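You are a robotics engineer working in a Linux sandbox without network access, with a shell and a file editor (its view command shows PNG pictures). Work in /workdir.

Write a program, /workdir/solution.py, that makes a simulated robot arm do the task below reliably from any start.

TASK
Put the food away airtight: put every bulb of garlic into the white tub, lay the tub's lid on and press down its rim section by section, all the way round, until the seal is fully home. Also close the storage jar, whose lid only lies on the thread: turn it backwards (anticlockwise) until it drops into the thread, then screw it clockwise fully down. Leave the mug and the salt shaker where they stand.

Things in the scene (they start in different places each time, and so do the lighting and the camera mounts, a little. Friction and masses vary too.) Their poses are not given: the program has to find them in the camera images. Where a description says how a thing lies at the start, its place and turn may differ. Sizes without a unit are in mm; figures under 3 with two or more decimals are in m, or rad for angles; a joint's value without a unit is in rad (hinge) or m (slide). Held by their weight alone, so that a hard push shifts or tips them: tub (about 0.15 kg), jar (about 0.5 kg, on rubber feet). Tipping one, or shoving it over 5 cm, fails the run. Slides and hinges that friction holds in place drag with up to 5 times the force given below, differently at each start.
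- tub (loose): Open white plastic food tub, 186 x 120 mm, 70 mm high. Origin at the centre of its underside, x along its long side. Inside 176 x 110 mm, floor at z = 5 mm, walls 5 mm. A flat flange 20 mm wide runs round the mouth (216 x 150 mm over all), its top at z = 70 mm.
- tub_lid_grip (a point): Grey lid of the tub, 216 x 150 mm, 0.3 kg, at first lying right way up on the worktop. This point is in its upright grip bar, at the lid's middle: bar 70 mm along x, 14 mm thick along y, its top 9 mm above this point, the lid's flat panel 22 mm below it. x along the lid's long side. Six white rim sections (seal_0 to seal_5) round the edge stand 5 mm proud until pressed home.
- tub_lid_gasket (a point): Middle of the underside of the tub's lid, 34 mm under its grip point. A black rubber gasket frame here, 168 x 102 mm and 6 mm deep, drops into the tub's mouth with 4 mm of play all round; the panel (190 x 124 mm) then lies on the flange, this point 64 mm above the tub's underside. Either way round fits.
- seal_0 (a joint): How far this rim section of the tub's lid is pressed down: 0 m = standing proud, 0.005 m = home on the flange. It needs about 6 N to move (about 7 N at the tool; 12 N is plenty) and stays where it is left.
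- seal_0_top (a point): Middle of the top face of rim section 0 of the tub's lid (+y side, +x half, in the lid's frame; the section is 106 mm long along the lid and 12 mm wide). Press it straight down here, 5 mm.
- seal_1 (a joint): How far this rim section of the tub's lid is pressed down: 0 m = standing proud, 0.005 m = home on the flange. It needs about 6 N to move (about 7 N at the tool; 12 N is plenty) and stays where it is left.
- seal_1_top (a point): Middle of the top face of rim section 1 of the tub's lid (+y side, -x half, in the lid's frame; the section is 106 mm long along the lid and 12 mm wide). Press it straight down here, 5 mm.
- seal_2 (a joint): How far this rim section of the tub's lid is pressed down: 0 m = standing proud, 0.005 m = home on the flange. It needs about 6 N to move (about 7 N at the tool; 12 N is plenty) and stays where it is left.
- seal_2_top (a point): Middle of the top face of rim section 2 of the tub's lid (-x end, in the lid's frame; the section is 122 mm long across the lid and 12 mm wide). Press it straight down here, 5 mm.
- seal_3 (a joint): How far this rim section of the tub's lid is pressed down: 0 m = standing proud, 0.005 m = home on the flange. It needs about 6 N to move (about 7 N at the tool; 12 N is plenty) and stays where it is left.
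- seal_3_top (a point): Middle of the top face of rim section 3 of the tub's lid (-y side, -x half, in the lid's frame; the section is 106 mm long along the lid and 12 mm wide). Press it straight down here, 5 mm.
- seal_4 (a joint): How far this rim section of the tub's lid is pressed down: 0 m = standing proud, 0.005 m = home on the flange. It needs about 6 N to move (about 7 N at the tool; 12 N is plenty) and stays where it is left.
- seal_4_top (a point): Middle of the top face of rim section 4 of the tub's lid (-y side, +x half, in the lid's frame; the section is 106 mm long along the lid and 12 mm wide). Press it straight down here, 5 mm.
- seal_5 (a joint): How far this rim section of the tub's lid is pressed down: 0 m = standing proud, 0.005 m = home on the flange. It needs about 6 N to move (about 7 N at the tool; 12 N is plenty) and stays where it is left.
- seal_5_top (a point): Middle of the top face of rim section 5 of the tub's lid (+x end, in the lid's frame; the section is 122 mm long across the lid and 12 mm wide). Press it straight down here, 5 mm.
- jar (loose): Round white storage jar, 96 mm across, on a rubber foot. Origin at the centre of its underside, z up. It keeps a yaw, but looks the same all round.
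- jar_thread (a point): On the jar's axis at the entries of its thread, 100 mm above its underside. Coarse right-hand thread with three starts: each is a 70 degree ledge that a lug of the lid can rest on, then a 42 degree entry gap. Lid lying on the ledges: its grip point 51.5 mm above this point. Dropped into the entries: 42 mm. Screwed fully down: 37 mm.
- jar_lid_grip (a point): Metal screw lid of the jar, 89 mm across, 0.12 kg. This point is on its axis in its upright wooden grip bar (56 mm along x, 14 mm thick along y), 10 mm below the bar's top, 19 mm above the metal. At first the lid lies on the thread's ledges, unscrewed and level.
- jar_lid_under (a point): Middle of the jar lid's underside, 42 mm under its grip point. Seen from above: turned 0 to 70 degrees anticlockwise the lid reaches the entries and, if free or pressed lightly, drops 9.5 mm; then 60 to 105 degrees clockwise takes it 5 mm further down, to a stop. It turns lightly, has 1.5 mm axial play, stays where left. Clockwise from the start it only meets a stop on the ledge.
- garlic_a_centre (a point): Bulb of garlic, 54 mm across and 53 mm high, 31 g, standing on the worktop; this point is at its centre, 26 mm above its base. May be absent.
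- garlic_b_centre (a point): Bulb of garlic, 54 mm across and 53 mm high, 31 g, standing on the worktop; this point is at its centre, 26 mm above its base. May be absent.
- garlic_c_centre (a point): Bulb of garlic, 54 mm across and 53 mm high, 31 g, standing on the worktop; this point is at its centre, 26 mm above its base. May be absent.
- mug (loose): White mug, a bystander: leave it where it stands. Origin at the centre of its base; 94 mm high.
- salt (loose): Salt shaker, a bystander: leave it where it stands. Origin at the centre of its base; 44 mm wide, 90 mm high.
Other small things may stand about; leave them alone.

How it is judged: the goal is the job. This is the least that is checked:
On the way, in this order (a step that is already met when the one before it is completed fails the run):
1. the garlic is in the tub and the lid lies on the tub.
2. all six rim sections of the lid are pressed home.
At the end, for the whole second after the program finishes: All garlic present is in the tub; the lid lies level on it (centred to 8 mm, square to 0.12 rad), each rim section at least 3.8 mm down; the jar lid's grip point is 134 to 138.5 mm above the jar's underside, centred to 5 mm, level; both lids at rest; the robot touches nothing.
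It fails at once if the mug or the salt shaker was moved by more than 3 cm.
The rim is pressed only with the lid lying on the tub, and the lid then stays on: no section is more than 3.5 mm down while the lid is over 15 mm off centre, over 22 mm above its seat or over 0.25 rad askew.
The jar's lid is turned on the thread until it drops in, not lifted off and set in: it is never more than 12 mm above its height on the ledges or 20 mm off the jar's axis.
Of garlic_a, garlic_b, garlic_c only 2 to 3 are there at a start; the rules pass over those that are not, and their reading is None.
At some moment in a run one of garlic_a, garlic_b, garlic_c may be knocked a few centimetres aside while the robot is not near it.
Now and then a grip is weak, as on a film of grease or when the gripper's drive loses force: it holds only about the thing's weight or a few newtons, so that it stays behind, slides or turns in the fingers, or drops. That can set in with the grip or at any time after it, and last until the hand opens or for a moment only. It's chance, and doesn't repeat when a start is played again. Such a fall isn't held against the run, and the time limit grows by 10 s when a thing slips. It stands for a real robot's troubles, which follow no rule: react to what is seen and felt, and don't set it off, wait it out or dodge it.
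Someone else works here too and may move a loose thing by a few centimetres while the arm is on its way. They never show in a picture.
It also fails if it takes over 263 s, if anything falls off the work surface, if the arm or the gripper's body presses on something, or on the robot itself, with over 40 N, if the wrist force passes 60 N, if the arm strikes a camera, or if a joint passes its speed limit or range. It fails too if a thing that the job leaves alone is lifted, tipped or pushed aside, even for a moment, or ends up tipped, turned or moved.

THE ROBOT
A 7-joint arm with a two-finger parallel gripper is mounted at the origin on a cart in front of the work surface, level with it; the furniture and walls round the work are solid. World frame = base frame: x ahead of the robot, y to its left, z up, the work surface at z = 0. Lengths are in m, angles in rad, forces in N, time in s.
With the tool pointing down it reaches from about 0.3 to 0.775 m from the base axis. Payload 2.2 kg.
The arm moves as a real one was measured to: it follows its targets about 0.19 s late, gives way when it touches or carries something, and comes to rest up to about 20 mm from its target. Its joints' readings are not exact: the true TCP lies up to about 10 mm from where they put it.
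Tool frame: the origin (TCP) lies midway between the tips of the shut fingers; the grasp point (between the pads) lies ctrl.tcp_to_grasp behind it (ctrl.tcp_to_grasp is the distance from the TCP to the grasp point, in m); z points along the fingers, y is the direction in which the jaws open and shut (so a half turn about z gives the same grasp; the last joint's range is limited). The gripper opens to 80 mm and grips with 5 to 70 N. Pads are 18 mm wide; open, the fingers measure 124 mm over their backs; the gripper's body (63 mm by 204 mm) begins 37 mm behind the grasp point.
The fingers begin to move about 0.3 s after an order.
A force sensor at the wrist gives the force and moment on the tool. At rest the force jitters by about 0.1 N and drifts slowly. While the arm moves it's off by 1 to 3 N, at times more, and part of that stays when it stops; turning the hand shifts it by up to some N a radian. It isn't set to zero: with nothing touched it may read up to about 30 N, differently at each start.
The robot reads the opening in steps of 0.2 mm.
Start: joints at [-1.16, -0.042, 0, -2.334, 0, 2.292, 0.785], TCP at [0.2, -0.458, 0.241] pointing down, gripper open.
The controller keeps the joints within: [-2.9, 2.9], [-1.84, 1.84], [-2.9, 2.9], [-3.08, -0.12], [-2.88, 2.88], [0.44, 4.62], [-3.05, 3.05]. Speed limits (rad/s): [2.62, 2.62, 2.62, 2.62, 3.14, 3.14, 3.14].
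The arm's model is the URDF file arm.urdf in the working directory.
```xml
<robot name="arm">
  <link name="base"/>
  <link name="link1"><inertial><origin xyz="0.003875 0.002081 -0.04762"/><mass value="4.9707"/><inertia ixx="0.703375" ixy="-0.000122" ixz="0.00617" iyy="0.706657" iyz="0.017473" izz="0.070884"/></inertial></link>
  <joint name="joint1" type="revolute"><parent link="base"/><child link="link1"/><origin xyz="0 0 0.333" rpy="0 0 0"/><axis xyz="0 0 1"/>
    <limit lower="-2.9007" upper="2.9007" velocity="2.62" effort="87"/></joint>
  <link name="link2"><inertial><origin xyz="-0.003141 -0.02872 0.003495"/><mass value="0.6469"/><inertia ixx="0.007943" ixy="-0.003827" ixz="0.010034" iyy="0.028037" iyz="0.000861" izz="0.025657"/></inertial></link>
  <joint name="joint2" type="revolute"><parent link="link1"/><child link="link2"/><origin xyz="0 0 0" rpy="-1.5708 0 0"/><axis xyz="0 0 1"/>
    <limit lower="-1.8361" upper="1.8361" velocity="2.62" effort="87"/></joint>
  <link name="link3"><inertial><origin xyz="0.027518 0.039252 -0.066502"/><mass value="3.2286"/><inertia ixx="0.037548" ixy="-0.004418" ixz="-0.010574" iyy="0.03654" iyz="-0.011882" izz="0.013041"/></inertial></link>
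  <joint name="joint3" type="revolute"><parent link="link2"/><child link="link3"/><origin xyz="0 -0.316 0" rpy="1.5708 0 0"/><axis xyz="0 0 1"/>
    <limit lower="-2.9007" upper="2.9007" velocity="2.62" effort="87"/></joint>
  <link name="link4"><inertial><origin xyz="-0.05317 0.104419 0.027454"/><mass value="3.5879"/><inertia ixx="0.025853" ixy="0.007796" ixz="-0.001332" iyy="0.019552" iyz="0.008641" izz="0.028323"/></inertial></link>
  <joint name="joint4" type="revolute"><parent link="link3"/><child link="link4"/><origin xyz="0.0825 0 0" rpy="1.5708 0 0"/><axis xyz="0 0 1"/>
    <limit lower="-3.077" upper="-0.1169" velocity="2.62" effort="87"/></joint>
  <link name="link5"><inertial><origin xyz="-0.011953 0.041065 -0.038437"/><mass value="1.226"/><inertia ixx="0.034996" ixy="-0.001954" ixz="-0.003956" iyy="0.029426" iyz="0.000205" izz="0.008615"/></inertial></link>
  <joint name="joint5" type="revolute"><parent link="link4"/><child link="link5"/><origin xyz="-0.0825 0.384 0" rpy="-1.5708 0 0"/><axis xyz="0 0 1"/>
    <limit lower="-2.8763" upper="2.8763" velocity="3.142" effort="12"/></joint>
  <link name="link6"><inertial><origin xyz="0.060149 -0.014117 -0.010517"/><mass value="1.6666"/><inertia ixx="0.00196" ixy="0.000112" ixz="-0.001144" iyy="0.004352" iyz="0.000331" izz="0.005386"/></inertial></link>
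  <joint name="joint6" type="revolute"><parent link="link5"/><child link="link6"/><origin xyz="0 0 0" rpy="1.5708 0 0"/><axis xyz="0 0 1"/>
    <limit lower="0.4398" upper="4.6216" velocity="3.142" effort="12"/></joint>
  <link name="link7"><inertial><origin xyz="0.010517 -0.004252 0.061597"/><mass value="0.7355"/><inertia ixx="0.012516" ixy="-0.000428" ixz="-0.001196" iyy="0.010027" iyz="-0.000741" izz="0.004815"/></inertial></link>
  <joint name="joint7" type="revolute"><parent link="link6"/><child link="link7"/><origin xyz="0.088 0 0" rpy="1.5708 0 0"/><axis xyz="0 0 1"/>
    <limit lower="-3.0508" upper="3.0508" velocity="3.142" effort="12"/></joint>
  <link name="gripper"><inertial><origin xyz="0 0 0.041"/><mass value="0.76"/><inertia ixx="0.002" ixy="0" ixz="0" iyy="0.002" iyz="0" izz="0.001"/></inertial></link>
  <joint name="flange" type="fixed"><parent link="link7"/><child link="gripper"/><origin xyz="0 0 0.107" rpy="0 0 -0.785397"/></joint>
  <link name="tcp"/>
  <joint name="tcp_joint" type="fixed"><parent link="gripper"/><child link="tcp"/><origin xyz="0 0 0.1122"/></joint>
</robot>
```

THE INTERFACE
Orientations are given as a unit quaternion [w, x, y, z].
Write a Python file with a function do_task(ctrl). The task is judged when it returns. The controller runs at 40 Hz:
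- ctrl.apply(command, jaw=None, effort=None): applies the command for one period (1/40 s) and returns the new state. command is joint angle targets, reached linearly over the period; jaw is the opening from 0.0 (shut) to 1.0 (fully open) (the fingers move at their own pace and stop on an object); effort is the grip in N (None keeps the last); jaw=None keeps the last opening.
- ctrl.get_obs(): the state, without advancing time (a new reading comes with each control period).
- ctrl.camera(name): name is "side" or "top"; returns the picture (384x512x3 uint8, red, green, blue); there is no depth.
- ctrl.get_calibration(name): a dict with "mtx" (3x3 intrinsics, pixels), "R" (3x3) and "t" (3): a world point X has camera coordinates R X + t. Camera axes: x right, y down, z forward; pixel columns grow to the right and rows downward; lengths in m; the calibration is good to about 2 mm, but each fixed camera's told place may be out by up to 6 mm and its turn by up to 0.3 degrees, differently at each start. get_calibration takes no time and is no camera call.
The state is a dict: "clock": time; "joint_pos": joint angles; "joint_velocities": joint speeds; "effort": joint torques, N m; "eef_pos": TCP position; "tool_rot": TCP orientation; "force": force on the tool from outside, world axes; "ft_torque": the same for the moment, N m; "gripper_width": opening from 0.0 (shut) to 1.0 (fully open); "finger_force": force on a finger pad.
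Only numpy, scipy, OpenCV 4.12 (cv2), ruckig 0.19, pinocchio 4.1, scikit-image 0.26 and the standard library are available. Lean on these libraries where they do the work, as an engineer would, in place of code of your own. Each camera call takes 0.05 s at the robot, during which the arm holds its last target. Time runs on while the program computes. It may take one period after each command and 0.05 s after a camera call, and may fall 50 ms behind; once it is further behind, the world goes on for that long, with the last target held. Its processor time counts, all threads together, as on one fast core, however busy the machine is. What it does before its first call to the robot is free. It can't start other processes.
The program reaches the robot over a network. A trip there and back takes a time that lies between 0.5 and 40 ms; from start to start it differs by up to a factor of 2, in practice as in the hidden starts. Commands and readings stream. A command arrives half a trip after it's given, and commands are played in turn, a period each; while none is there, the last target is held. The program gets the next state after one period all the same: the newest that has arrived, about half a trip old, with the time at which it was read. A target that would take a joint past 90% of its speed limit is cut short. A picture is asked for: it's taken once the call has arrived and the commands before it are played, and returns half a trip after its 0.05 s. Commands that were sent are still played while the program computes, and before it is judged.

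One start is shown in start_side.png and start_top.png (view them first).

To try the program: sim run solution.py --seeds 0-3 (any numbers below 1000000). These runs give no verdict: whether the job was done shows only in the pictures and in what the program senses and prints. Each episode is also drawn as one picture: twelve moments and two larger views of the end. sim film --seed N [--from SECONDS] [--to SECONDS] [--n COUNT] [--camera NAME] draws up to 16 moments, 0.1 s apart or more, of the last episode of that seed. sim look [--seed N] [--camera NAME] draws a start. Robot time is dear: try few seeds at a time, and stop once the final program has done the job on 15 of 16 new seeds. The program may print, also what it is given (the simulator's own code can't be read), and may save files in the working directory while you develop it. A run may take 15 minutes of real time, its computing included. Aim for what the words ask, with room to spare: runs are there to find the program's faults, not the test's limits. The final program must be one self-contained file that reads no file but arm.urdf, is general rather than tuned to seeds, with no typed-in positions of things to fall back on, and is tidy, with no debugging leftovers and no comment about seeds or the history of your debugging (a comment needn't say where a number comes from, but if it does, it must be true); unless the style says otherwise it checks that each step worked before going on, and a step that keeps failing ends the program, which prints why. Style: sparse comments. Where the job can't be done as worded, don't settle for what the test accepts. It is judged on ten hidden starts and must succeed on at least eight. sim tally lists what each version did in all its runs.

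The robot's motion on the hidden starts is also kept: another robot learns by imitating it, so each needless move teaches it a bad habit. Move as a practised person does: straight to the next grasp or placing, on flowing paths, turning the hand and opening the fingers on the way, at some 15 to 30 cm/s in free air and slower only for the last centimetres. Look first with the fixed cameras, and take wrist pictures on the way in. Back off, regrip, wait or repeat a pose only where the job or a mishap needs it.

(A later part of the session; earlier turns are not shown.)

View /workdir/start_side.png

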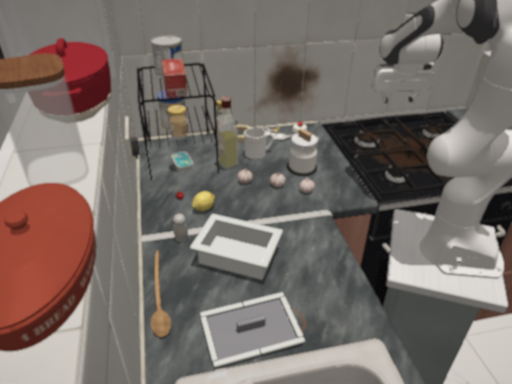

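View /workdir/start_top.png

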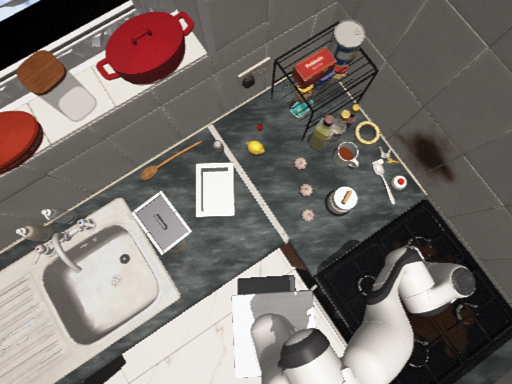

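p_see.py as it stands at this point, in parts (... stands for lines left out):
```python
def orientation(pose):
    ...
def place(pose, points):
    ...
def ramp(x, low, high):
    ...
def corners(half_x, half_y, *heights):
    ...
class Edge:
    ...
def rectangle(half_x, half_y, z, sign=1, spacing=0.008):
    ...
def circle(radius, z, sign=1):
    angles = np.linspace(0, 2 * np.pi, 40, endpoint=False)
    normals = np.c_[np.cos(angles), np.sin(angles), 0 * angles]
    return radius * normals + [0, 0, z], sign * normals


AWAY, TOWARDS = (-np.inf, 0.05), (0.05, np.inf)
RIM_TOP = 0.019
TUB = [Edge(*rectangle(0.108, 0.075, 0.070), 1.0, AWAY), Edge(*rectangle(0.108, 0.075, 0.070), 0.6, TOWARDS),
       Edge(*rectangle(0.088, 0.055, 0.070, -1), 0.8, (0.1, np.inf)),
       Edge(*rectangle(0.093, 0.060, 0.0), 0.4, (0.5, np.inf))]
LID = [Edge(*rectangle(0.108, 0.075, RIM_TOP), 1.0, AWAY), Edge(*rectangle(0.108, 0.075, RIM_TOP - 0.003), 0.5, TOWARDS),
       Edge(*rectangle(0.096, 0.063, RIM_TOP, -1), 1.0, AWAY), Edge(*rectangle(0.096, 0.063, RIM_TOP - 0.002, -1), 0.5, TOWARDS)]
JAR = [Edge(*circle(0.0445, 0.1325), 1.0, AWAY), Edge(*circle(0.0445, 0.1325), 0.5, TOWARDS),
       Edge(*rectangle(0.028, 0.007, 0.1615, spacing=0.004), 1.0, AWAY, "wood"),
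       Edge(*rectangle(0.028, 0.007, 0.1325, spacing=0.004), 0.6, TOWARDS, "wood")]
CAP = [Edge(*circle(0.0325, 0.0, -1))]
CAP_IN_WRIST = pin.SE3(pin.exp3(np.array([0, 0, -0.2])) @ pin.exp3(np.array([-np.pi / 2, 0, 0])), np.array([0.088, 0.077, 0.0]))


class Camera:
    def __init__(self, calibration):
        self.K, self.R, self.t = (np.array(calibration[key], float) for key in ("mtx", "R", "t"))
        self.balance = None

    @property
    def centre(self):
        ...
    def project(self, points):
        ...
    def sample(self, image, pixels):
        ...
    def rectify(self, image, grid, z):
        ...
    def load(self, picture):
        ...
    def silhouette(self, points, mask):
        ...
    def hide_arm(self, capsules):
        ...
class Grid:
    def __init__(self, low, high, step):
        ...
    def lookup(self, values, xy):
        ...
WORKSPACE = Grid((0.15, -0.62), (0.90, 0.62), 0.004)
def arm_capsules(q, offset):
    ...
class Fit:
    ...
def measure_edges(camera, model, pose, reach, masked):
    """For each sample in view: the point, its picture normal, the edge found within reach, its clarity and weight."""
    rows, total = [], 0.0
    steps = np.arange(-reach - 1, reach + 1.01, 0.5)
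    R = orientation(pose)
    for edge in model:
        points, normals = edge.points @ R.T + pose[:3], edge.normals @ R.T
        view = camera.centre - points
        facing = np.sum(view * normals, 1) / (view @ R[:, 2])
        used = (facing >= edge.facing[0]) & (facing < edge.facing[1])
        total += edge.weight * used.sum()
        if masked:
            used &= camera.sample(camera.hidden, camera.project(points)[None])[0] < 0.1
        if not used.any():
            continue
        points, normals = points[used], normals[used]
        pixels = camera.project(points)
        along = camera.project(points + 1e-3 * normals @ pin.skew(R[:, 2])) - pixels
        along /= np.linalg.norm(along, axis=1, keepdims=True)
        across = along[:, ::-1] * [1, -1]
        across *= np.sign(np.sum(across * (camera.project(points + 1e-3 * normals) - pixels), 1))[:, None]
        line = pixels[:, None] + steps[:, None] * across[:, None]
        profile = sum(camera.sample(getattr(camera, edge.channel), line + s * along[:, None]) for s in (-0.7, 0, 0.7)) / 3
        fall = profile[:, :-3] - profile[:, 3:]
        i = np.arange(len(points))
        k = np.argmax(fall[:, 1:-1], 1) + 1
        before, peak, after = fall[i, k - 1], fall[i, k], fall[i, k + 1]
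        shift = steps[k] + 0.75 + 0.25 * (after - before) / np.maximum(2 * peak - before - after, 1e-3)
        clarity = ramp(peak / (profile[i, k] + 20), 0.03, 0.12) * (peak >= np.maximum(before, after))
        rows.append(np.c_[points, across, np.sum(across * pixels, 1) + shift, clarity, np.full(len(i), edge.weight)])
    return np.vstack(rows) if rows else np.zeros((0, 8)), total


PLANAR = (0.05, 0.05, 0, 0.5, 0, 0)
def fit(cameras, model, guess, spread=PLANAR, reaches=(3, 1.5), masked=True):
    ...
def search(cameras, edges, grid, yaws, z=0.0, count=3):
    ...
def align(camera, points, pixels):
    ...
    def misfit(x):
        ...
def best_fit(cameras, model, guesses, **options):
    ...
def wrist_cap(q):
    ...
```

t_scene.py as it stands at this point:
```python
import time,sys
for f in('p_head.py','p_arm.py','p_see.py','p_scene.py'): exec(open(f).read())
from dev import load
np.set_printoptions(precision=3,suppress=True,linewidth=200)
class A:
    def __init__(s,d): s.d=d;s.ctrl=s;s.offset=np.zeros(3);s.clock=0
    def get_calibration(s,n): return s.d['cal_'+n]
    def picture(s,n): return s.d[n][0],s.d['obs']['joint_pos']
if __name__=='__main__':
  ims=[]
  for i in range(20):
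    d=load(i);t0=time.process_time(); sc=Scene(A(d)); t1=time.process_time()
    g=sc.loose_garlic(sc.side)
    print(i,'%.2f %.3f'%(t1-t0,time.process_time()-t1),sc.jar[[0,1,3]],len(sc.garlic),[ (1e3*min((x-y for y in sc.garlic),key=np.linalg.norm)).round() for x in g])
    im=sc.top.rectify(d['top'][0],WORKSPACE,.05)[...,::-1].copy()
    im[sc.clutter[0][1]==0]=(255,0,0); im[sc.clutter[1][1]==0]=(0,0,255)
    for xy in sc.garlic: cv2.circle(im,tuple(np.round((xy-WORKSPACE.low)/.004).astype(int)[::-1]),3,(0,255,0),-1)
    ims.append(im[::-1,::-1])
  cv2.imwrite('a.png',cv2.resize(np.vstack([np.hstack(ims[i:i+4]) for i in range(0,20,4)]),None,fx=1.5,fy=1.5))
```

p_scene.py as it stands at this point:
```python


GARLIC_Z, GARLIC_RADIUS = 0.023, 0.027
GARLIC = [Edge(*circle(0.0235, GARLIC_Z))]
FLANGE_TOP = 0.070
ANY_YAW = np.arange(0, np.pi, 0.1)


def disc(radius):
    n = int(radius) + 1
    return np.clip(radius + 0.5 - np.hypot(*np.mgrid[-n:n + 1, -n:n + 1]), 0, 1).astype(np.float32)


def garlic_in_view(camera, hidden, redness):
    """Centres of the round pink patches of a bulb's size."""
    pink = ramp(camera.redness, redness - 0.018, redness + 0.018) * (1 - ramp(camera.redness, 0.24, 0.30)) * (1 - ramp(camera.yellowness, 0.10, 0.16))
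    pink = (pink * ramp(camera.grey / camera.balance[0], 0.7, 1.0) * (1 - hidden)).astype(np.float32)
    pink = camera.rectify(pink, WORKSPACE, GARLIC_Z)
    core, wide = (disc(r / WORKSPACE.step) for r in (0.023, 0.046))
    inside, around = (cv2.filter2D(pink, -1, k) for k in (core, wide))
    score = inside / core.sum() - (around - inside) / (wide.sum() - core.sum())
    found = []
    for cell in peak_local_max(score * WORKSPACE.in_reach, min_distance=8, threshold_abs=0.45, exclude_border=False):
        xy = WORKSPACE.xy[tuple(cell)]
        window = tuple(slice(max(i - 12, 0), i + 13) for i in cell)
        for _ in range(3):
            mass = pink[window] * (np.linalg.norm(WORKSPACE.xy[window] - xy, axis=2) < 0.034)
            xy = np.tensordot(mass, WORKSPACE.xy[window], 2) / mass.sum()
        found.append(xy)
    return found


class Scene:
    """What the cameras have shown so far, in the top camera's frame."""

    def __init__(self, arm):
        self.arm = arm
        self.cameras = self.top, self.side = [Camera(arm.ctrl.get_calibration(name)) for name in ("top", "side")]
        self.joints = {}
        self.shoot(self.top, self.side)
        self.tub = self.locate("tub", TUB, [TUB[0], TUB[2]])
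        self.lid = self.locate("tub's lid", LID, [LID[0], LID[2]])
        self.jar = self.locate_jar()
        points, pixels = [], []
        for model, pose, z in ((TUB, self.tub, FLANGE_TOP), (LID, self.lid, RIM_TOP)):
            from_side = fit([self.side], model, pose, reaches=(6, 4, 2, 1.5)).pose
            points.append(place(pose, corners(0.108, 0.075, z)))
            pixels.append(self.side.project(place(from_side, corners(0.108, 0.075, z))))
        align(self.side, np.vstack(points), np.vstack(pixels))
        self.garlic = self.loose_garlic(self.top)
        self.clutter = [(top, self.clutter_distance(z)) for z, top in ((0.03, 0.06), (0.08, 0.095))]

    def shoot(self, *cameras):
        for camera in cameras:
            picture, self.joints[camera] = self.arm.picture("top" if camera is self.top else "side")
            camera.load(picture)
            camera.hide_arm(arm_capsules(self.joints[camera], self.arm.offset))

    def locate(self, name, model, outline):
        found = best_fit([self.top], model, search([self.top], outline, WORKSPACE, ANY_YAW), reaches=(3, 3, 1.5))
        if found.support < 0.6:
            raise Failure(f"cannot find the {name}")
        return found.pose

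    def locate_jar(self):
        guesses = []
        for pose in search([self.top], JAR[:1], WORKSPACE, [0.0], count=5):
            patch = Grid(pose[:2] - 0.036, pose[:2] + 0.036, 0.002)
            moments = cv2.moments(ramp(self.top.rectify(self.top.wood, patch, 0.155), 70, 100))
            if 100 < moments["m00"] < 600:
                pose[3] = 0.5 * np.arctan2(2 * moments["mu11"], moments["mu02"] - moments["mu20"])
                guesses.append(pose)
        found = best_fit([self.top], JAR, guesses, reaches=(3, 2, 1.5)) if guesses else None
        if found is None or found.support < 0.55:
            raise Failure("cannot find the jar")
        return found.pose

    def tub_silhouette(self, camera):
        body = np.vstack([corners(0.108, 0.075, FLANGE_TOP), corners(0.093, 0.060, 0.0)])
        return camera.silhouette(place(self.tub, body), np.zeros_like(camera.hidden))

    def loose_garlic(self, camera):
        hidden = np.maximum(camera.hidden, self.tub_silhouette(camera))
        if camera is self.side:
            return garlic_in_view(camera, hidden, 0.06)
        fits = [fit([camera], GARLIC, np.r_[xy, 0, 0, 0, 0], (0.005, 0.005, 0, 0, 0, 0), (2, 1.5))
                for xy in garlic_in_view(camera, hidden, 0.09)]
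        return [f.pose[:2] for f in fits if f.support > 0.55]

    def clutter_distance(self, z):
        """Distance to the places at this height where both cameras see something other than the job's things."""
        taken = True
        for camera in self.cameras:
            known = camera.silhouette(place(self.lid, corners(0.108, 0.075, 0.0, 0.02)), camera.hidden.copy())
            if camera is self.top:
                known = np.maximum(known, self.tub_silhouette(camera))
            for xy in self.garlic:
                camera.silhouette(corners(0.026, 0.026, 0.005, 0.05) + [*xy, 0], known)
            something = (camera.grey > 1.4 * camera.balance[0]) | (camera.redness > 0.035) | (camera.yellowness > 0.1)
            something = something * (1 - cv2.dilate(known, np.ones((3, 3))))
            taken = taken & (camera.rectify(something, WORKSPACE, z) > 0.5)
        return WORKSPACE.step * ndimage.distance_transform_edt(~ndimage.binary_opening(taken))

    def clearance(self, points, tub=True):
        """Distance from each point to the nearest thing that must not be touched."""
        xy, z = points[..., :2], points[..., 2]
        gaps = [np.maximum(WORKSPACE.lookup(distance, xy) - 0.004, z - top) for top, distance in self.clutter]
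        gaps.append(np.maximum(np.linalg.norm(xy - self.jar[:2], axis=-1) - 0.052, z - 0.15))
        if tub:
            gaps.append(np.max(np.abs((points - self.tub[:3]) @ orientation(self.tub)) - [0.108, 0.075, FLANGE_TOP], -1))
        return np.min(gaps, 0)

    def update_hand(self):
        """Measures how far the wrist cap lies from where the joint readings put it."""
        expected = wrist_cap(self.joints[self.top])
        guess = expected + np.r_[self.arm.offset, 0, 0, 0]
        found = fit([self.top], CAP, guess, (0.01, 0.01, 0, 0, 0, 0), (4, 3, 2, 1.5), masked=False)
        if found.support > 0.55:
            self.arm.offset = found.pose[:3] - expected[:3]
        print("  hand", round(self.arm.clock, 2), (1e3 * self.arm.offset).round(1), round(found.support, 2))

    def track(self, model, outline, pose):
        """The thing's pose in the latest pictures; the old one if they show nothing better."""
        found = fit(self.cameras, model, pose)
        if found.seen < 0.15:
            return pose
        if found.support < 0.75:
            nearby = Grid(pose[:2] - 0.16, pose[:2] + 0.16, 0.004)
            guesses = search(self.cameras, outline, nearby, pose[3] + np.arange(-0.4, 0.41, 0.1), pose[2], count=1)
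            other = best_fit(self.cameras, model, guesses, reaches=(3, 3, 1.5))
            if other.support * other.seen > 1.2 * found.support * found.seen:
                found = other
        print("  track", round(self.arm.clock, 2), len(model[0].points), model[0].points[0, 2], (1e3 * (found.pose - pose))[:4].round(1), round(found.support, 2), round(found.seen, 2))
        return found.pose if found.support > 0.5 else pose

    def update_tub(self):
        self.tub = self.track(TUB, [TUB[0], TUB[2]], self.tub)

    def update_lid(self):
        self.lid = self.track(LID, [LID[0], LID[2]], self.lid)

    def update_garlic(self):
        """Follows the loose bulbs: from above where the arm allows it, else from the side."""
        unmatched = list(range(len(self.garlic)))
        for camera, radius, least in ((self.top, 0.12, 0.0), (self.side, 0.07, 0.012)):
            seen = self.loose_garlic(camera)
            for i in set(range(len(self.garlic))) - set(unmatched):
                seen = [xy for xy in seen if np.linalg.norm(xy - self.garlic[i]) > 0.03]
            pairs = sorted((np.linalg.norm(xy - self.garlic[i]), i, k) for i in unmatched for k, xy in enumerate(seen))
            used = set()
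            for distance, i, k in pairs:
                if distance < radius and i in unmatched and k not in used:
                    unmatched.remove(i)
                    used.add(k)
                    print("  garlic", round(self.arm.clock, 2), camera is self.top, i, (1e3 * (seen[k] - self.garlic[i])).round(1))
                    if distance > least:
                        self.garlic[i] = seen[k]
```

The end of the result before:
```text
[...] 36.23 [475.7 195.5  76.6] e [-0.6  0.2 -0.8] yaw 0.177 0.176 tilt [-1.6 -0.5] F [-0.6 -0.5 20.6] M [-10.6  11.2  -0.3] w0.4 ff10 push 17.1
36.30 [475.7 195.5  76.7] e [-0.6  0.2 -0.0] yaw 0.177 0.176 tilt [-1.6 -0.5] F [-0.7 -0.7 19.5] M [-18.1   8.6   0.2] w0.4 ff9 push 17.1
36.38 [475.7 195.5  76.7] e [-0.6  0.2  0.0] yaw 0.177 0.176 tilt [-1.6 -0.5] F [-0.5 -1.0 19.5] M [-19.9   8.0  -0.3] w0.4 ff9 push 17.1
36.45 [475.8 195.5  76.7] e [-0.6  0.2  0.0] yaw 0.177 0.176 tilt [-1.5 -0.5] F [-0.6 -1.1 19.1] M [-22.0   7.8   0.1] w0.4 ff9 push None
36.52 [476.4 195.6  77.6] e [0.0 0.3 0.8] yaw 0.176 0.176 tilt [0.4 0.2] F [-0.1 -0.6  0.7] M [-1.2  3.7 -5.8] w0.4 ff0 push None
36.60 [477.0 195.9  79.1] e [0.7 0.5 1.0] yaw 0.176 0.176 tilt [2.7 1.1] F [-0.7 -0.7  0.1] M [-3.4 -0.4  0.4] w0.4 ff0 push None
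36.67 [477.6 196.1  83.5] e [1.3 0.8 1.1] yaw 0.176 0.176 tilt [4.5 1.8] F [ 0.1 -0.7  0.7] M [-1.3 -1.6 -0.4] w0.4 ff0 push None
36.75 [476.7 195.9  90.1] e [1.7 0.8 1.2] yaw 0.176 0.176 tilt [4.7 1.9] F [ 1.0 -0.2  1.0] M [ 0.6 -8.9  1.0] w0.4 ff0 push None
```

```bash
cd /workdir; cat > t_res.py <<'E'
from t_scene import *
ims=[];res={}
for i in range(20):
    d=load(i); sc=Scene(A(d))
    u=sc.side.project(sc.jar[:3]+[0,0,.09]); c=np.round(u).astype(int)
    im=cv2.resize(d['side'][0][c[1]-32:c[1]+36,c[0]-24:c[0]+24,::-1],None,fx=6,fy=6,interpolation=cv2.INTER_CUBIC)
    for e in (Edge(*circle(.0445,.1325)),Edge(*circle(.048,0))):
      for p in sc.side.project(place(sc.jar,e.points))[::2]: cv2.circle(im,tuple(((p-c+[24.5,32.5])*6).astype(int)),1,(0,0,255),-1)
    cv2.putText(im,str(i),(2,14),0,.5,(0,255,255),1); ims.append(im)
    for cn,cam in(('top',sc.top),('side',sc.side)):
      for name,model,pose in(('tub',TUB,sc.tub),('lid',LID,sc.lid)):
        pose=fit([cam],model,pose).pose
        for k,e in enumerate(model):
          for cl,rng in(('far',(-9,-.45)),('lat-',(-.45,0)),('lat+',(0,.45)),('near',(.45,9))):
            lo,hi=max(rng[0],e.facing[0]),min(rng[1],e.facing[1])
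            if lo>=hi: continue
            r,_=measure_edges(cam,[Edge(e.points,e.normals,1,(lo,hi))],pose,2,True)
            if len(r)>5 and r[:,6].mean()>.5: res.setdefault((cn,name,k,cl),[]).append(np.median(r[:,5]-np.sum(r[:,3:5]*cam.project(r[:,:3]),1)))
for k in sorted(res): print(k,len(res[k]),np.round([np.mean(res[k]),np.std(res[k])],2))
cv2.imwrite('a.png',np.vstack([np.hstack(ims[i:i+7]+[ims[0]*0]*(i==14)) for i in(0,7,14)]))
E
OMP_NUM_THREADS=1 python t_res.py; python - <<'E'
import pickle,numpy as np
for s in(0,1):
    d=pickle.load(open(f'/workdir/logs/r{s}.pkl','rb'));L=d['log']
    T=np.array([l['clock'] for l in L]);R=np.array([l['ref'][:3]-l['off'] for l in L]);P=np.array([l['eef_pos'] for l in L]);free=np.array([l['push'] is None for l in L])
    for lag in(.07,.09,.105,.12,.14):
        Ri=np.stack([np.interp(T-lag,T,R[:,k]) for k in range(3)],1); print(s,lag,np.round(1e3*np.sqrt(np.mean((P-Ri)[free]**2,0)),2))
    print([(round(p[2]['clock']-p[1]['clock'],3)) for p in d['pics'][:16]]); c=np.array([l['cpu'] for l in L]); print(np.median(c),np.sort(c)[-12:].round(3))
    print(np.array([l['integ'] for l in L]).mean(0).round(2))
E
```

View /workdir/a.png

```text
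('side', 'lid', 0, 'far') 20 [0.36 0.13]
('side', 'lid', 0, 'lat+') 1 [0.54 0.  ]
('side', 'lid', 0, 'lat-') 6 [0.44 0.13]
('side', 'lid', 1, 'lat+') 14 [0.41 0.19]
('side', 'lid', 1, 'near') 20 [0.64 0.2 ]
('side', 'lid', 2, 'far') 20 [-0.03  0.04]
('side', 'lid', 2, 'lat+') 1 [-0.01  0.  ]
('side', 'lid', 2, 'lat-') 16 [-0.03  0.07]
('side', 'lid', 3, 'lat+') 8 [0.04 0.12]
('side', 'lid', 3, 'near') 20 [0.24 0.27]
('side', 'tub', 0, 'far') 20 [0.8  0.22]
('side', 'tub', 0, 'lat-') 5 [0.56 0.25]
('side', 'tub', 1, 'lat+') 16 [0.36 0.25]
('side', 'tub', 1, 'near') 20 [0.35 0.19]
('side', 'tub', 2, 'lat+') 6 [0.1  0.15]
('side', 'tub', 2, 'near') 19 [0.05 0.11]
('side', 'tub', 3, 'near') 20 [-0.11  0.18]
('top', 'lid', 0, 'lat+') 4 [0.12 0.09]
('top', 'lid', 0, 'lat-') 20 [0.08 0.06]
('top', 'lid', 1, 'lat+') 20 [0.1  0.13]
('top', 'lid', 2, 'lat+') 6 [-0.24  0.12]
('top', 'lid', 2, 'lat-') 20 [-0.16  0.1 ]
('top', 'lid', 3, 'lat+') 20 [-0.18  0.12]
('top', 'tub', 0, 'lat+') 12 [0.05 0.15]
('top', 'tub', 0, 'lat-') 20 [0.17 0.08]
('top', 'tub', 1, 'lat+') 15 [0.  0.1]
('top', 'tub', 2, 'lat+') 20 [0.14 0.07]
0 0.07 [2.85 5.05 3.17]
0 0.09 [1.89 3.56 2.14]
0 0.105 [1.47 2.76 1.79]
0 0.12 [1.56 2.55 2.06]
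0 0.14 [2.32 3.33 3.06]
[0.083, 0.092, 0.083, 0.083, 0.083, 0.092, 0.083, 0.083, 0.092, 0.083, 0.083, 0.083, 0.092, 0.083, 0.083, 0.083]
0.0 [0.029 0.031 0.031 0.032 0.032 0.035 0.037 0.037 0.037 0.038 0.038 0.563]
[0.14 0.28 0.22 0.03 0.02 0.19 0.02]
1 0.07 [2.25 4.11 2.36]
1 0.09 [1.41 2.93 1.49]
1 0.105 [1.31 2.44 1.59]
1 0.12 [1.78 2.53 2.28]
1 0.14 [2.8  3.42 3.54]
[0.067, 0.075, 0.067, 0.075, 0.067, 0.075, 0.067, 0.075, 0.067, 0.067, 0.075, 0.067, 0.075, 0.067, 0.075, 0.067]
0.0 [0.023 0.024 0.025 0.032 0.032 0.033 0.035 0.036 0.036 0.039 0.04  0.647]
[ 0.02  0.27  0.07  0.13  0.    0.19 -0.01]
```

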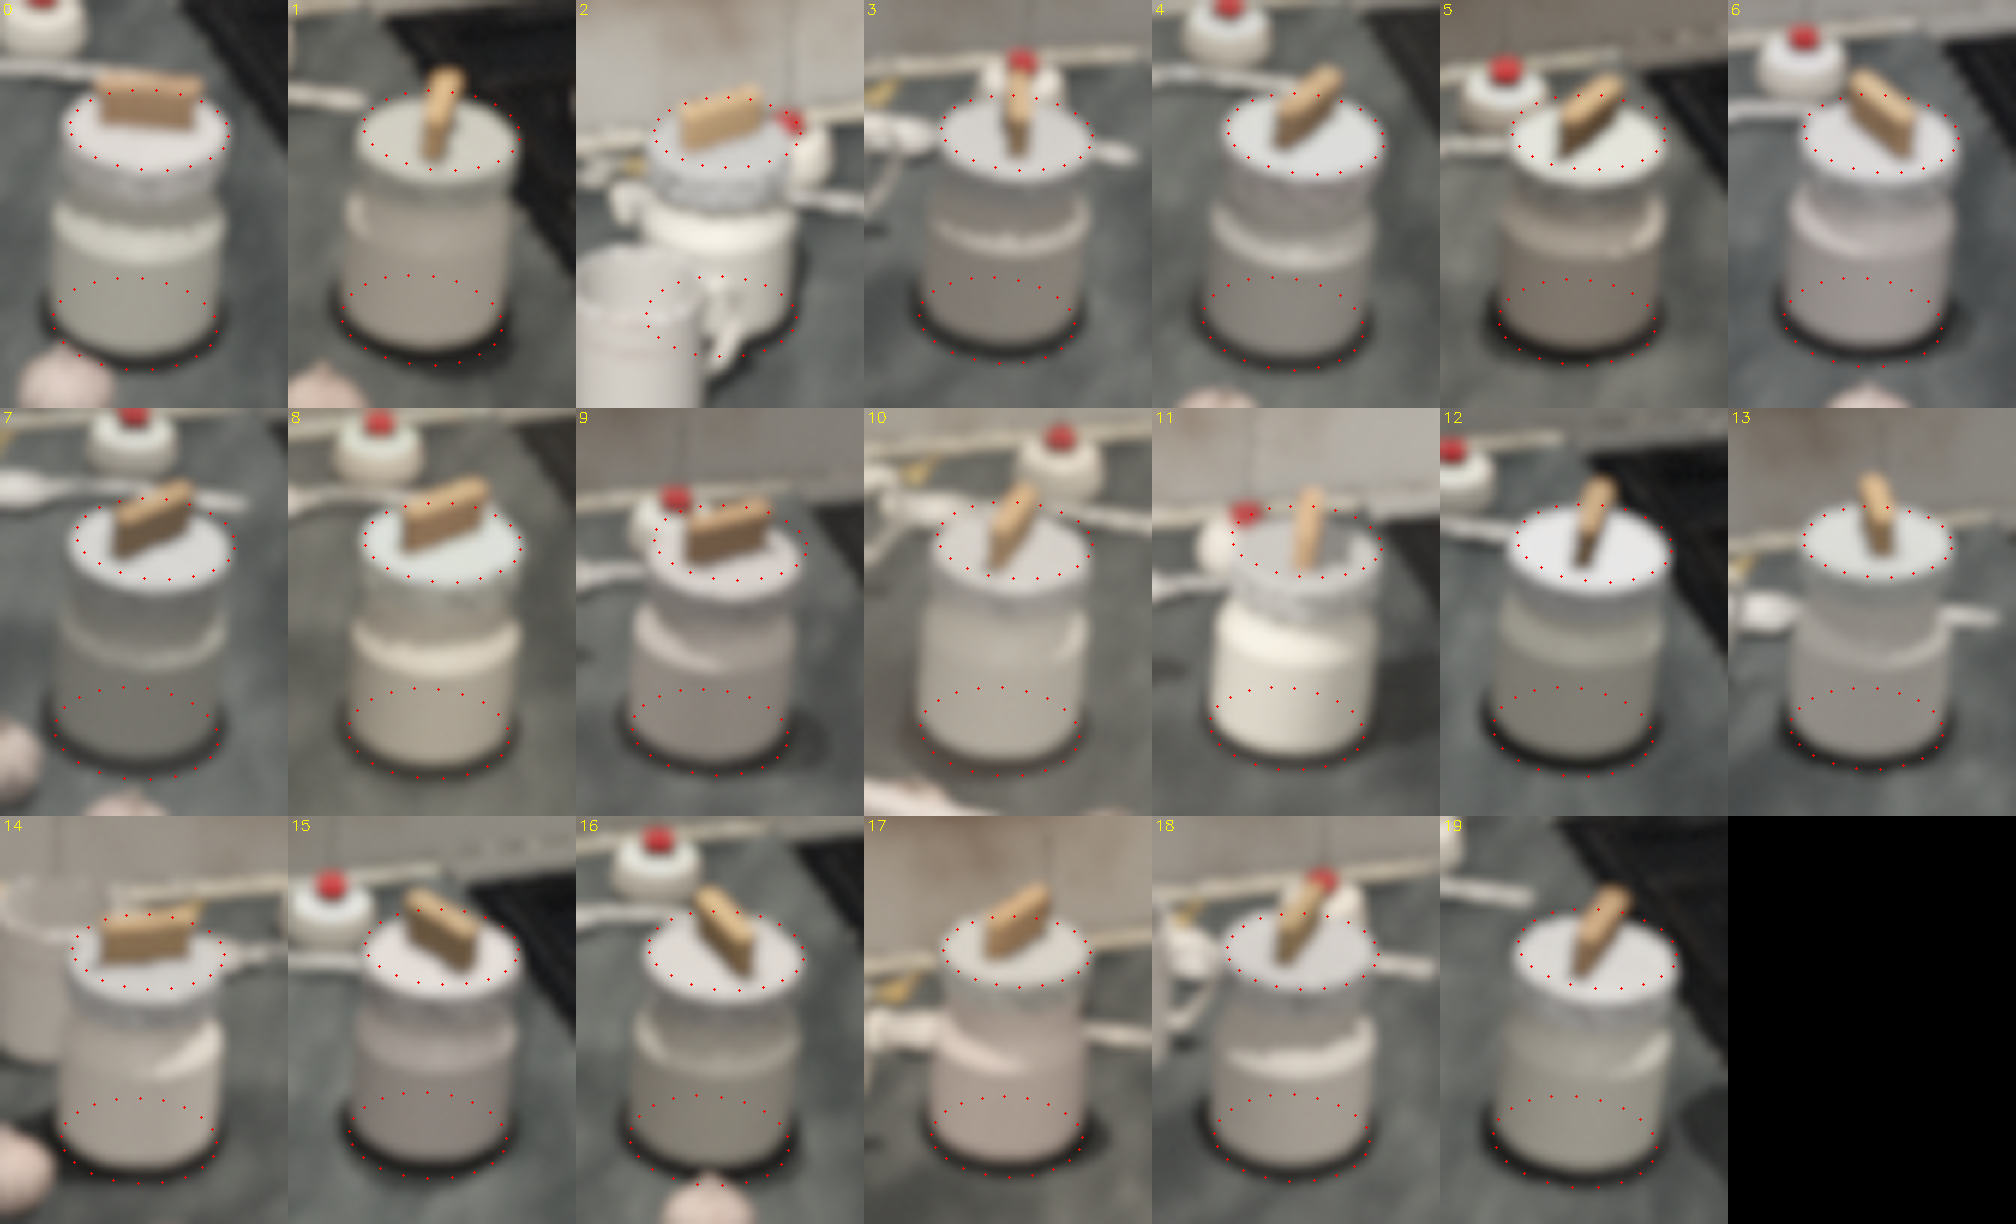

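```bash
cd /workdir; python - <<'E'
s=open('p_see.py').read()
s=s.replace("""        fall = profile[:, :-3] - profile[:, 3:]
""","""        light = (profile / 255) ** GAMMA
        fall = light[:, :-3] - light[:, 3:]
""").replace("2 * peak - before - after, 1e-3)","2 * peak - before - after, 1e-6)").replace("ramp(peak / (profile[i, k] + 20), 0.03, 0.12)","ramp((profile[i, k] - profile[i, k + 3]) / (profile[i, k] + 20), 0.03, 0.12)")
s=s.replace("RIM_TOP = 0.019","RIM_TOP = 0.0175\nGAMMA = 2.2")
open('p_see.py','w').write(s)
E
OMP_NUM_THREADS=1 python t_res.py; OMP_NUM_THREADS=1 python t_see.py | awk '{print}' | tail -22 | cut -c1-260
```

```text
('side', 'lid', 0, 'far') 20 [0.11 0.08]
('side', 'lid', 0, 'lat+') 1 [0.15 0.  ]
('side', 'lid', 0, 'lat-') 6 [0.15 0.08]
('side', 'lid', 1, 'lat+') 14 [-0.03  0.15]
('side', 'lid', 1, 'near') 20 [0.01 0.13]
('side', 'lid', 2, 'far') 20 [-0.14  0.1 ]
('side', 'lid', 2, 'lat+') 1 [-0.17  0.  ]
('side', 'lid', 2, 'lat-') 16 [-0.18  0.07]
('side', 'lid', 3, 'lat+') 8 [-0.26  0.05]
('side', 'lid', 3, 'near') 20 [-0.1   0.18]
('side', 'tub', 0, 'far') 20 [0.17 0.07]
('side', 'tub', 0, 'lat-') 5 [0.12 0.07]
('side', 'tub', 1, 'lat+') 16 [0.21 0.16]
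('side', 'tub', 1, 'near') 20 [0.38 0.16]
('side', 'tub', 2, 'lat+') 6 [0.09 0.06]
('side', 'tub', 2, 'near') 19 [0.09 0.03]
('side', 'tub', 3, 'near') 20 [-0.18  0.14]
('top', 'lid', 0, 'lat+') 4 [-0.11  0.1 ]
('top', 'lid', 0, 'lat-') 20 [-0.05  0.06]
('top', 'lid', 1, 'lat+') 20 [-0.19  0.13]
('top', 'lid', 2, 'lat+') 6 [-0.28  0.1 ]
('top', 'lid', 2, 'lat-') 20 [-0.18  0.08]
('top', 'lid', 3, 'lat+') 20 [-0.33  0.1 ]
('top', 'tub', 0, 'lat+') 12 [-0.14  0.11]
('top', 'tub', 0, 'lat-') 20 [-0.04  0.08]
('top', 'tub', 1, 'lat+') 15 [-0.18  0.09]
('top', 'tub', 2, 'lat+') 20 [0.02 0.07]
3 0.009 0.597  | tub [440.1  14.1] 0.04 s0.95/0.07 0.93 d[ 1.3 -0.8 -0.4] | lid [420.9 268.3] 2.28 s1.00/0.62 1.00 d[ 1.4  0.5 -3.8] | jar [ 505.3 -314.5] 1.95 s0.91/0.86 0.82 d[  -1.1    8.7 -168.2]
4 0.010 0.631  | tub [496.7  82.6] 2.97 s0.98/0.05 1.00 d[4.8 5.  8.3] | lid [502.2 345.8] 0.90 s1.00/0.47 1.00 d[4.  1.9 6.1] | jar [ 437.8 -247.2] 1.42 s0.75/0.75 0.74 d[ 6.8  8.7 31.1]
5 0.009 0.601  | tub [594.2 115.4] 3.05 s0.99/0.28 1.00 d[1.4 2.4 4.3] | lid [419.2 335.3] 1.71 s1.00/0.67 1.00 d[ 0.6 -0.2  6.7] | jar [ 460.3 -323.7] 0.96 s0.70/0.69 0.62 d[  3.5  16.  216.4]
6 0.010 0.637  | tub [479.  193.6] 3.09 s1.00/0.16 0.96 d[ 0.2  5.2 -7.9] | lid [486.3 392.9] 2.74 s0.99/0.38 1.00 d[ 2.3  4.3 -8.2] | jar [ 455.5 -298.6] 2.25 s0.84/0.80 0.69 d[-4.4 17.  56.5]
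7 0.011 0.612  | tub [456.5  78.6] 3.03 s0.98/0.08 0.98 d[-0.9  2.7 -1.9] | lid [523.3 298.9] 2.41 s1.00/0.39 1.00 d[-0.4  1.1 -1. ] | jar [ 479.8 -248.6] 0.77 s0.71/0.71 0.71 d[ -1.7  16.  210.7]
8 0.010 0.626  | tub [443.2  99.3] 0.11 s0.97/0.14 0.91 d[ -0.6 -10.7   4.8] | lid [519.8 324.3] 2.71 s0.99/0.40 1.00 d[-0.2 -9.6  0.7] | jar [ 459.7 -256.1] 1.11 s0.71/0.71 0.62 d[ -0.3 -12.4  83. ]
9 0.014 0.641  | tub [581.6 131.5] 0.11 s0.95/0.11 0.87 d[-10.   16.    3.4] | lid [465.5 378.3] 0.97 s1.00/0.40 0.98 d[-8.3  9.2  7.4] | jar [ 489.6 -340.4] 0.50 s0.72/0.71 0.40 d[   3.8   27.5 -414.5]
10 0.011 0.625  | tub [518.3  10.5] 3.00 s0.98/0.42 0.95 d[-0.7 10.4  1.9] | lid [424.3 309.2] 2.54 s1.00/0.41 1.00 d[-1.1  6.   3.7] | jar [ 516.4 -245.9] 1.51 s0.69/0.68 0.68 d[ -0.8  28.9 143.9]
11 0.009 0.626  | tub [523.3 292.9] 3.02 s0.55/0.15 0.15 d[ 1.4 13.9  5.4] | lid [526.1 298.9] 3.02 s1.00/0.63 0.65 d[-10.3   3.2   3.1] | jar [ 470.4 -358.7] 1.60 s0.74/0.72 0.79 d[ 17.1  13.7 174.4]
12 0.010 0.626  | tub [515.4 140.5] 3.01 s0.96/0.21 0.96 d[ 1.  -0.2  7.4] | lid [417.6 380.7] 0.70 s1.00/0.43 1.00 d[-0.6 -2.5  7.6] | jar [ 423.8 -307.2] 1.36 s0.72/0.72 0.65 d[  4.2   9.9 218.2]
13 0.009 0.606  | tub [529.1  55.8] 3.04 s0.96/0.27 1.00 d[-8.1 -2.3  4. ] | lid [572.2 298.6] 2.01 s1.00/0.30 1.00 d[-8.2 -4.2  1.7] | jar [ 526.9 -373.4] 2.00 s0.89/0.82 0.77 d[  -6.7   -0.2 -128.2]
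14 0.010 0.598  | tub [624.8 164.3] 0.15 s0.95/0.48 0.99 d[ 6.  -3.8  4.4] | lid [472.7 386. ] 0.63 s1.00/0.59 1.00 d[ 6.9 -6.4  1. ] | jar [ 601.5 -253.7] 0.56 s0.71/0.68 0.50 d[  4.   10.2 251.6]
15 0.008 0.575  | tub [483.1  60.8] 2.96 s0.97/0.61 1.00 d[-4.2  3.   0. ] | lid [441.3 313. ] 2.33 s1.00/0.38 1.00 d[-2.8  0.2 -1. ] | jar [ 447.8 -331.6] 2.59 s0.71/0.69 0.65 d[-7.6 15.5  4.6]
16 0.011 0.610  | tub [571.8  15.8] 3.08 s0.97/0.64 0.97 d[ 7.2 -0.2  1.3] | lid [554.4 320.1] 2.07 s1.00/0.59 1.00 d[ 7.5 -0.   0.1] | jar [ 458.4 -280.4] 2.20 s0.90/0.85 0.65 d[  5.9  12.7 -72.8]
17 0.008 0.584  | tub [491.9 124. ] 3.09 s0.98/0.05 0.93 d[  4.1 -10.2   5.3] | lid [408.7 344. ] 0.81 s1.00/0.34 1.00 d[ 3.4 -9.1  4.4] | jar [ 534.4 -383.5] 1.44 s0.72/0.72 0.70 d[   5.7  -14.2 -131.2]
18 0.009 0.610  | tub [446.1 182.5] 2.97 s1.00/0.50 0.96 d[-2.2  3.2  5.2] | lid [539.2 393. ] 0.03 s1.00/0.73 1.00 d[-1.4  0.5 -0.9] | jar [ 518.2 -298.7] 1.62 s0.70/0.69 0.59 d[  -3.6    5.1 -115.8]
19 0.010 0.588  | tub [611.3 227. ] 2.97 s0.99/0.18 0.96 d[ 3.7 -2.6 -4. ] | lid [486.3 403.8] 0.09 s1.00/0.66 1.00 d[ 4.  -5.2 -1.4] | jar [ 392.6 -245. ] 1.15 s0.70/0.70 0.68 d[  2.5  11.8 338.1]
[[-0.1  2.3  2.5]
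 [-0.4 -0.3  1.6]
 [ 1.  11.6 55.7]] [[  4.6   7.5   4.3]
 [  5.    5.5   4. ]
 [  5.7  11.9 192.3]] [-0.3 -2.7 -0.9] [2.8 2.8 2.6]
```

```bash
cd /workdir; python - <<'E'
s=open('p_see.py').read()
s=s.replace("""        light = (profile / 255) ** GAMMA
""","""        light = (profile / 255) ** (camera.gamma if edge.channel == "grey" else 1)
""").replace("\nGAMMA = 2.2","").replace("def __init__(self, calibration):","def __init__(self, calibration, gamma):\n        self.gamma = gamma  # edges are located in brightness raised to this power, so that blur does not shift them")
s=s.replace("Edge(*rectangle(0.108, 0.075, 0.070), 0.6, TOWARDS)","Edge(*rectangle(0.108, 0.075, 0.0685), 0.6, TOWARDS)")
open('p_see.py','w').write(s)
s=open('p_scene.py').read()
s=s.replace('[Camera(arm.ctrl.get_calibration(name)) for name in ("top", "side")]','[Camera(arm.ctrl.get_calibration(name), gamma)\n                                              for name, gamma in (("top", 1.5), ("side", 2.2))]')
open('p_scene.py','w').write(s)
E
cat > rp.py <<'E'
import time,sys,pickle
for f in('p_head.py','p_arm.py','p_see.py','p_scene.py'): exec(open(f).read())
np.set_printoptions(precision=2,suppress=True,linewidth=200)
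class B:
    def __init__(s,d): s.d=d;s.ctrl=s;s.offset=np.zeros(3);s.clock=0;s.k=0
    def get_calibration(s,n): return s.d['cal'][n]
    def picture(s,n):
        m,o0,o1,im,off=s.d['pics'][s.k]; assert m==n; s.k+=1; s.clock=o1['clock']; s.offset=off.copy(); s.o=(o0,o1)
        return im,(o0['joint_pos']+o1['joint_pos'])/2
def replay(seed):
    d=pickle.load(open(f'logs/r{seed}.pkl','rb')); a=B(d); sc=Scene(a)
    while a.k<len(d['pics']):
        cam=sc.top if d['pics'][a.k][0]=='top' else sc.side; sc.shoot(cam); yield sc,a,cam
E
cat > t_cap2.py <<'E'
from rp import *
RES=[]
for seed,z in((0,-.0058),(1,-.005)):
    prev=None
    for sc,a,cam in replay(seed):
        g=wrist_cap(sc.joints[cam]); v=(a.o[1]['eef_pos']-a.o[0]['eef_pos'])*1e3
        if cam is sc.top:
            f=fit([cam],CAP,g+np.r_[a.offset[:2],z,0,0,0],(.01,.01,0,0,0,0),(4,3,2,1.5),False); prev=f.pose-g
            # residual by angle in cap frame
            pin.forwardKinematics(MODEL,DATA,sc.joints[cam]); T=DATA.oMi[6]*CAP_IN_WRIST
            r,_=measure_edges(cam,CAP,f.pose,2,False); loc=(r[:,:3]-f.pose[:3])@T.rotation
            e=-(r[:,5]-np.sum(r[:,3:5]*cam.project(r[:,:3]),1))*(r[:,:3]@cam.R[2]+cam.t[2])/cam.K[0,0]
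            RES+=[(np.arctan2(l[1],l[0]),x,c) for l,x,c in zip(loc,e,r[:,6])]
            print(seed,'%.1f top '%a.clock,(g[:3]*1e3).round(),prev[:2]*1e3,'%.2f'%f.support,v)
        elif prev is not None:
            f=fit([cam],CAP,g+prev,(.003,0,.01,0,0,0),(4,3,2,1.5),False)
            if np.linalg.norm(v)<3: print('                                                                    side',(f.pose-g-prev)[[0,2]]*1e3,'%.2f'%f.support)
RES=np.array(RES)
for a in np.arange(-180,180,20):
    m=(np.degrees(RES[:,0])>=a)&(np.degrees(RES[:,0])<a+20); k=m&(RES[:,2]>.5); print(a,np.percentile(RES[k,1]*1e3,[20,50,80]),round(k.sum()/m.sum(),2))
E
OMP_NUM_THREADS=1 python t_cap2.py
```

```text
0 1.5 top  [ 302. -362.  538.] [-0.84  1.19] 0.85 [15.73 14.68 -0.1 ]
0 2.2 top  [ 429. -245.  522.] [1.5  1.49] 0.97 [  6.1    6.22 -12.61]
0 3.4 top  [ 431. -247.  434.] [1.06 0.95] 1.00 [ 0.38 -0.17  0.07]
                                                                    side [ 1.88 -1.7 ] 0.97
0 8.0 top  [ 435. -238.  484.] [-0.47 -0.25] 0.93 [6.01 5.41 7.4 ]
0 8.8 top  [ 531. -161.  475.] [1.36 0.2 ] 0.95 [  4.57   4.92 -12.91]
0 12.0 top  [515.  -6. 432.] [ 2.01 -3.96] 1.00 [-3.35 25.44  0.04]
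0 12.7 top  [496. 164. 420.] [ 2.75 -1.61] 0.95 [-2.73  8.46 -7.94]
0 15.5 top  [575.  14. 417.] [0.93 0.46] 0.95 [ 11.89 -22.75  -0.17]
0 16.2 top  [ 656. -139.  403.] [ 0.29 -0.13] 0.94 [  3.17  -8.65 -11.31]
0 19.6 top  [501.  50. 432.] [ 2.73 -2.79] 0.85 [-14.89  18.28   0.22]
0 20.3 top  [389. 187. 421.] [ 2.11 -1.57] 0.78 [-5.21  5.31 -8.71]
0 23.0 top  [413.  45. 417.] [0.7  1.27] 0.80 [  4.19 -22.58   0.17]
0 23.7 top  [ 443. -135.  404.] [-0.62 -0.69] 0.78 [  2.14  -7.37 -11.01]
0 26.7 top  [446.   3. 432.] [ 1.51 -2.35] 0.82 [-0.36 22.97  0.3 ]
0 27.4 top  [440. 185. 419.] [ 1.85 -1.15] 0.82 [-1.65  7.88 -8.77]
0 29.7 top  [464. 218. 416.] [ 1.08 -4.13] 0.82 [11.19 19.63 -0.98]
0 30.5 top  [552. 366. 402.] [ 3.51 -2.58] 0.97 [  2.2    6.04 -11.36]
0 31.9 top  [553. 368. 315.] [ 3.02 -3.25] 0.84 [0.18 0.13 0.02]
                                                                    side [ 2.14 -6.34] 0.74
0 33.3 top  [528. 329. 430.] [ 4.71 -0.32] 0.93 [-10.62 -19.38  -0.02]
0 34.0 top  [440. 181. 420.] [ 2.09 -1.87] 0.82 [-5.09 -7.29 -8.59]
0 34.6 top  [440. 178. 406.] [ 2.26 -1.6 ] 0.85 [-0.27 -0.11 -0.18]
                                                                    side [ 1.94 -2.88] 0.63
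0 37.6 top  [440. 178. 384.] [ 1.89 -1.81] 0.88 [ 0.74  0.24 13.63]
0 38.6 top  [374. 120. 415.] [ 1.27 -1.58] 0.70 [-0.82 -0.27 -9.  ]
0 43.0 top  [479.  99. 398.] [ 1.83 -1.15] 0.85 [-0.02 -0.02 -2.53]
                                                                    side [ 2.27 -3.08] 0.90
0 47.2 top  [541. 155. 398.] [ 2.46 -1.53] 1.00 [-0.34 -0.12 -2.42]
                                                                    side [ 2.08 -4.13] 0.93
0 51.5 top  [506. 234. 400.] [ 2.47 -2.23] 0.85 [ 0.01 -0.1  -2.68]
                                                                    side [ 2.46 -4.13] 0.82
0 55.9 top  [402. 256. 400.] [ 2.58 -2.28] 0.78 [-0.28 -0.17 -2.97]
                                                                    side [ 1.96 -3.57] 0.67
0 60.1 top  [339. 199. 401.] [ 2.56 -2.11] 0.78 [-0.21 -0.14 -3.09]
                                                                    side [ 2.12 -2.64] 0.53
0 64.6 top  [338. 198. 502.] [ 3.19 -1.75] 0.70 [0.29 0.17 0.34]
                                                                    side [ 2.34 -2.85] 0.85
1 2.1 top  [ 318. -342.  537.] [-6.31  7.7 ] 0.79 [ 7.22  6.8  -0.06]
1 2.8 top  [ 383. -277.  523.] [-6.32  6.98] 0.98 [  4.38   3.92 -10.12]
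1 4.2 top  [ 393. -284.  424.] [-6.26  9.1 ] 0.93 [ 0.3  -0.22  0.11]
                                                                    side [ 1.02 -2.75] 0.94
1 11.6 top  [ 394. -283.  470.] [-6.54  7.72] 0.95 [1.5  4.68 6.73]
1 12.3 top  [ 426. -146.  465.] [-7.2   4.15] 0.72 [ 2.77 12.61 -8.92]
1 15.2 top  [421. -75. 419.] [-6.05  2.15] 0.93 [-1.41 20.58  1.1 ]
1 15.9 top  [404.  95. 409.] [-6.23  3.11] 0.70 [-1.48  4.69 -6.2 ]
1 18.6 top  [537.  -8. 407.] [-11.3   9.1] 1.00 [ 16.2  -13.43  -0.1 ]
1 19.3 top  [ 667. -114.  392.] [-8.32  6.86] 0.87 [ 3.72 -3.75 -9.83]
1 22.2 top  [598. -23. 421.] [-4.37  2.48] 1.00 [-11.96  13.67   0.39]
1 22.9 top  [489. 107. 411.] [-5.3   3.78] 0.97 [-4.8   4.82 -7.02]
1 25.2 top  [488. 137. 405.] [-6.2   0.56] 0.95 [ 1.96 12.25  0.7 ]
1 25.9 top  [515. 298. 394.] [-6.19  1.7 ] 0.96 [ 1.88  5.98 -9.91]
1 26.8 top  [519. 307. 315.] [-6.02  2.76] 1.00 [1.42 0.82 1.1 ]
                                                                    side [ 2.41 -6.97] 0.54
1 28.7 top  [504. 267. 426.] [-4.35  5.88] 0.97 [ -6.87 -17.16  -0.23]
1 29.4 top  [441. 113. 417.] [-4.96  4.69] 0.85 [-3.22 -4.05 -6.76]
1 29.9 top  [438. 110. 405.] [-5.65  4.1 ] 0.93 [-0.04 -0.01 -0.04]
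                                                                    side [ 1.34 -3.83] 0.88
1 32.6 top  [440. 111. 389.] [-6.27  3.86] 0.88 [0.37 0.09 9.49]
1 33.6 top  [482. 189. 414.] [-5.57  3.45] 1.00 [-0.19 -0.01 -6.81]
1 37.5 top  [379. 175. 399.] [-5.09  3.53] 0.90 [-0.41 -0.19 -2.58]
                                                                    side [ 1.04 -3.89] 0.60
1 41.5 top  [341. 101. 399.] [-5.66  3.73] 0.78 [-0.21 -0.24 -2.51]
                                                                    side [ 1.61 -3.33] 0.43
1 45.5 top  [401.  40. 397.] [-5.83  4.51] 0.90 [ 0.02 -0.18 -1.73]
                                                                    side [ 1.15 -3.21] 0.90
1 49.5 top  [505.  55. 397.] [-6.53  4.78] 0.93 [ 0.1   0.04 -1.84]
                                                                    side [ 2.11 -4.53] 0.93
1 53.3 top  [543. 136. 397.] [-6.43  3.95] 1.00 [-0.08  0.03 -1.99]
                                                                    side [ 2.65 -5.48] 0.88
1 57.3 top  [543. 138. 500.] [-5.73  3.77] 0.98 [0.03 0.01 0.91]
                                                                    side [ 3.09 -5.89] 0.90
-180 [0.21 0.56 1.  ] 1.0
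-160 [0.23 0.59 0.93] 1.0
-140 [0.3  0.56 0.93] 1.0
-120 [0.19 0.44 0.76] 1.0
-100 [-0.12  0.21  0.6 ] 1.0
-80 [-0.12  0.47  0.87] 0.98
-60 [0.11 0.76 1.76] 0.98
-40 [0.59 1.66 3.2 ] 0.89
-20 [0.93 2.06 3.76] 0.94
0 [1.35 2.23 3.63] 0.96
20 [0.72 1.7  2.84] 0.98
40 [0.56 1.13 1.8 ] 1.0
60 [0.45 0.84 1.67] 0.96
80 [0.23 0.52 1.02] 1.0
100 [-0.16  0.2   0.43] 1.0
120 [-0.22  0.08  0.29] 1.0
140 [-0.13  0.22  0.52] 1.0
160 [0.23 0.55 1.01] 1.0
```

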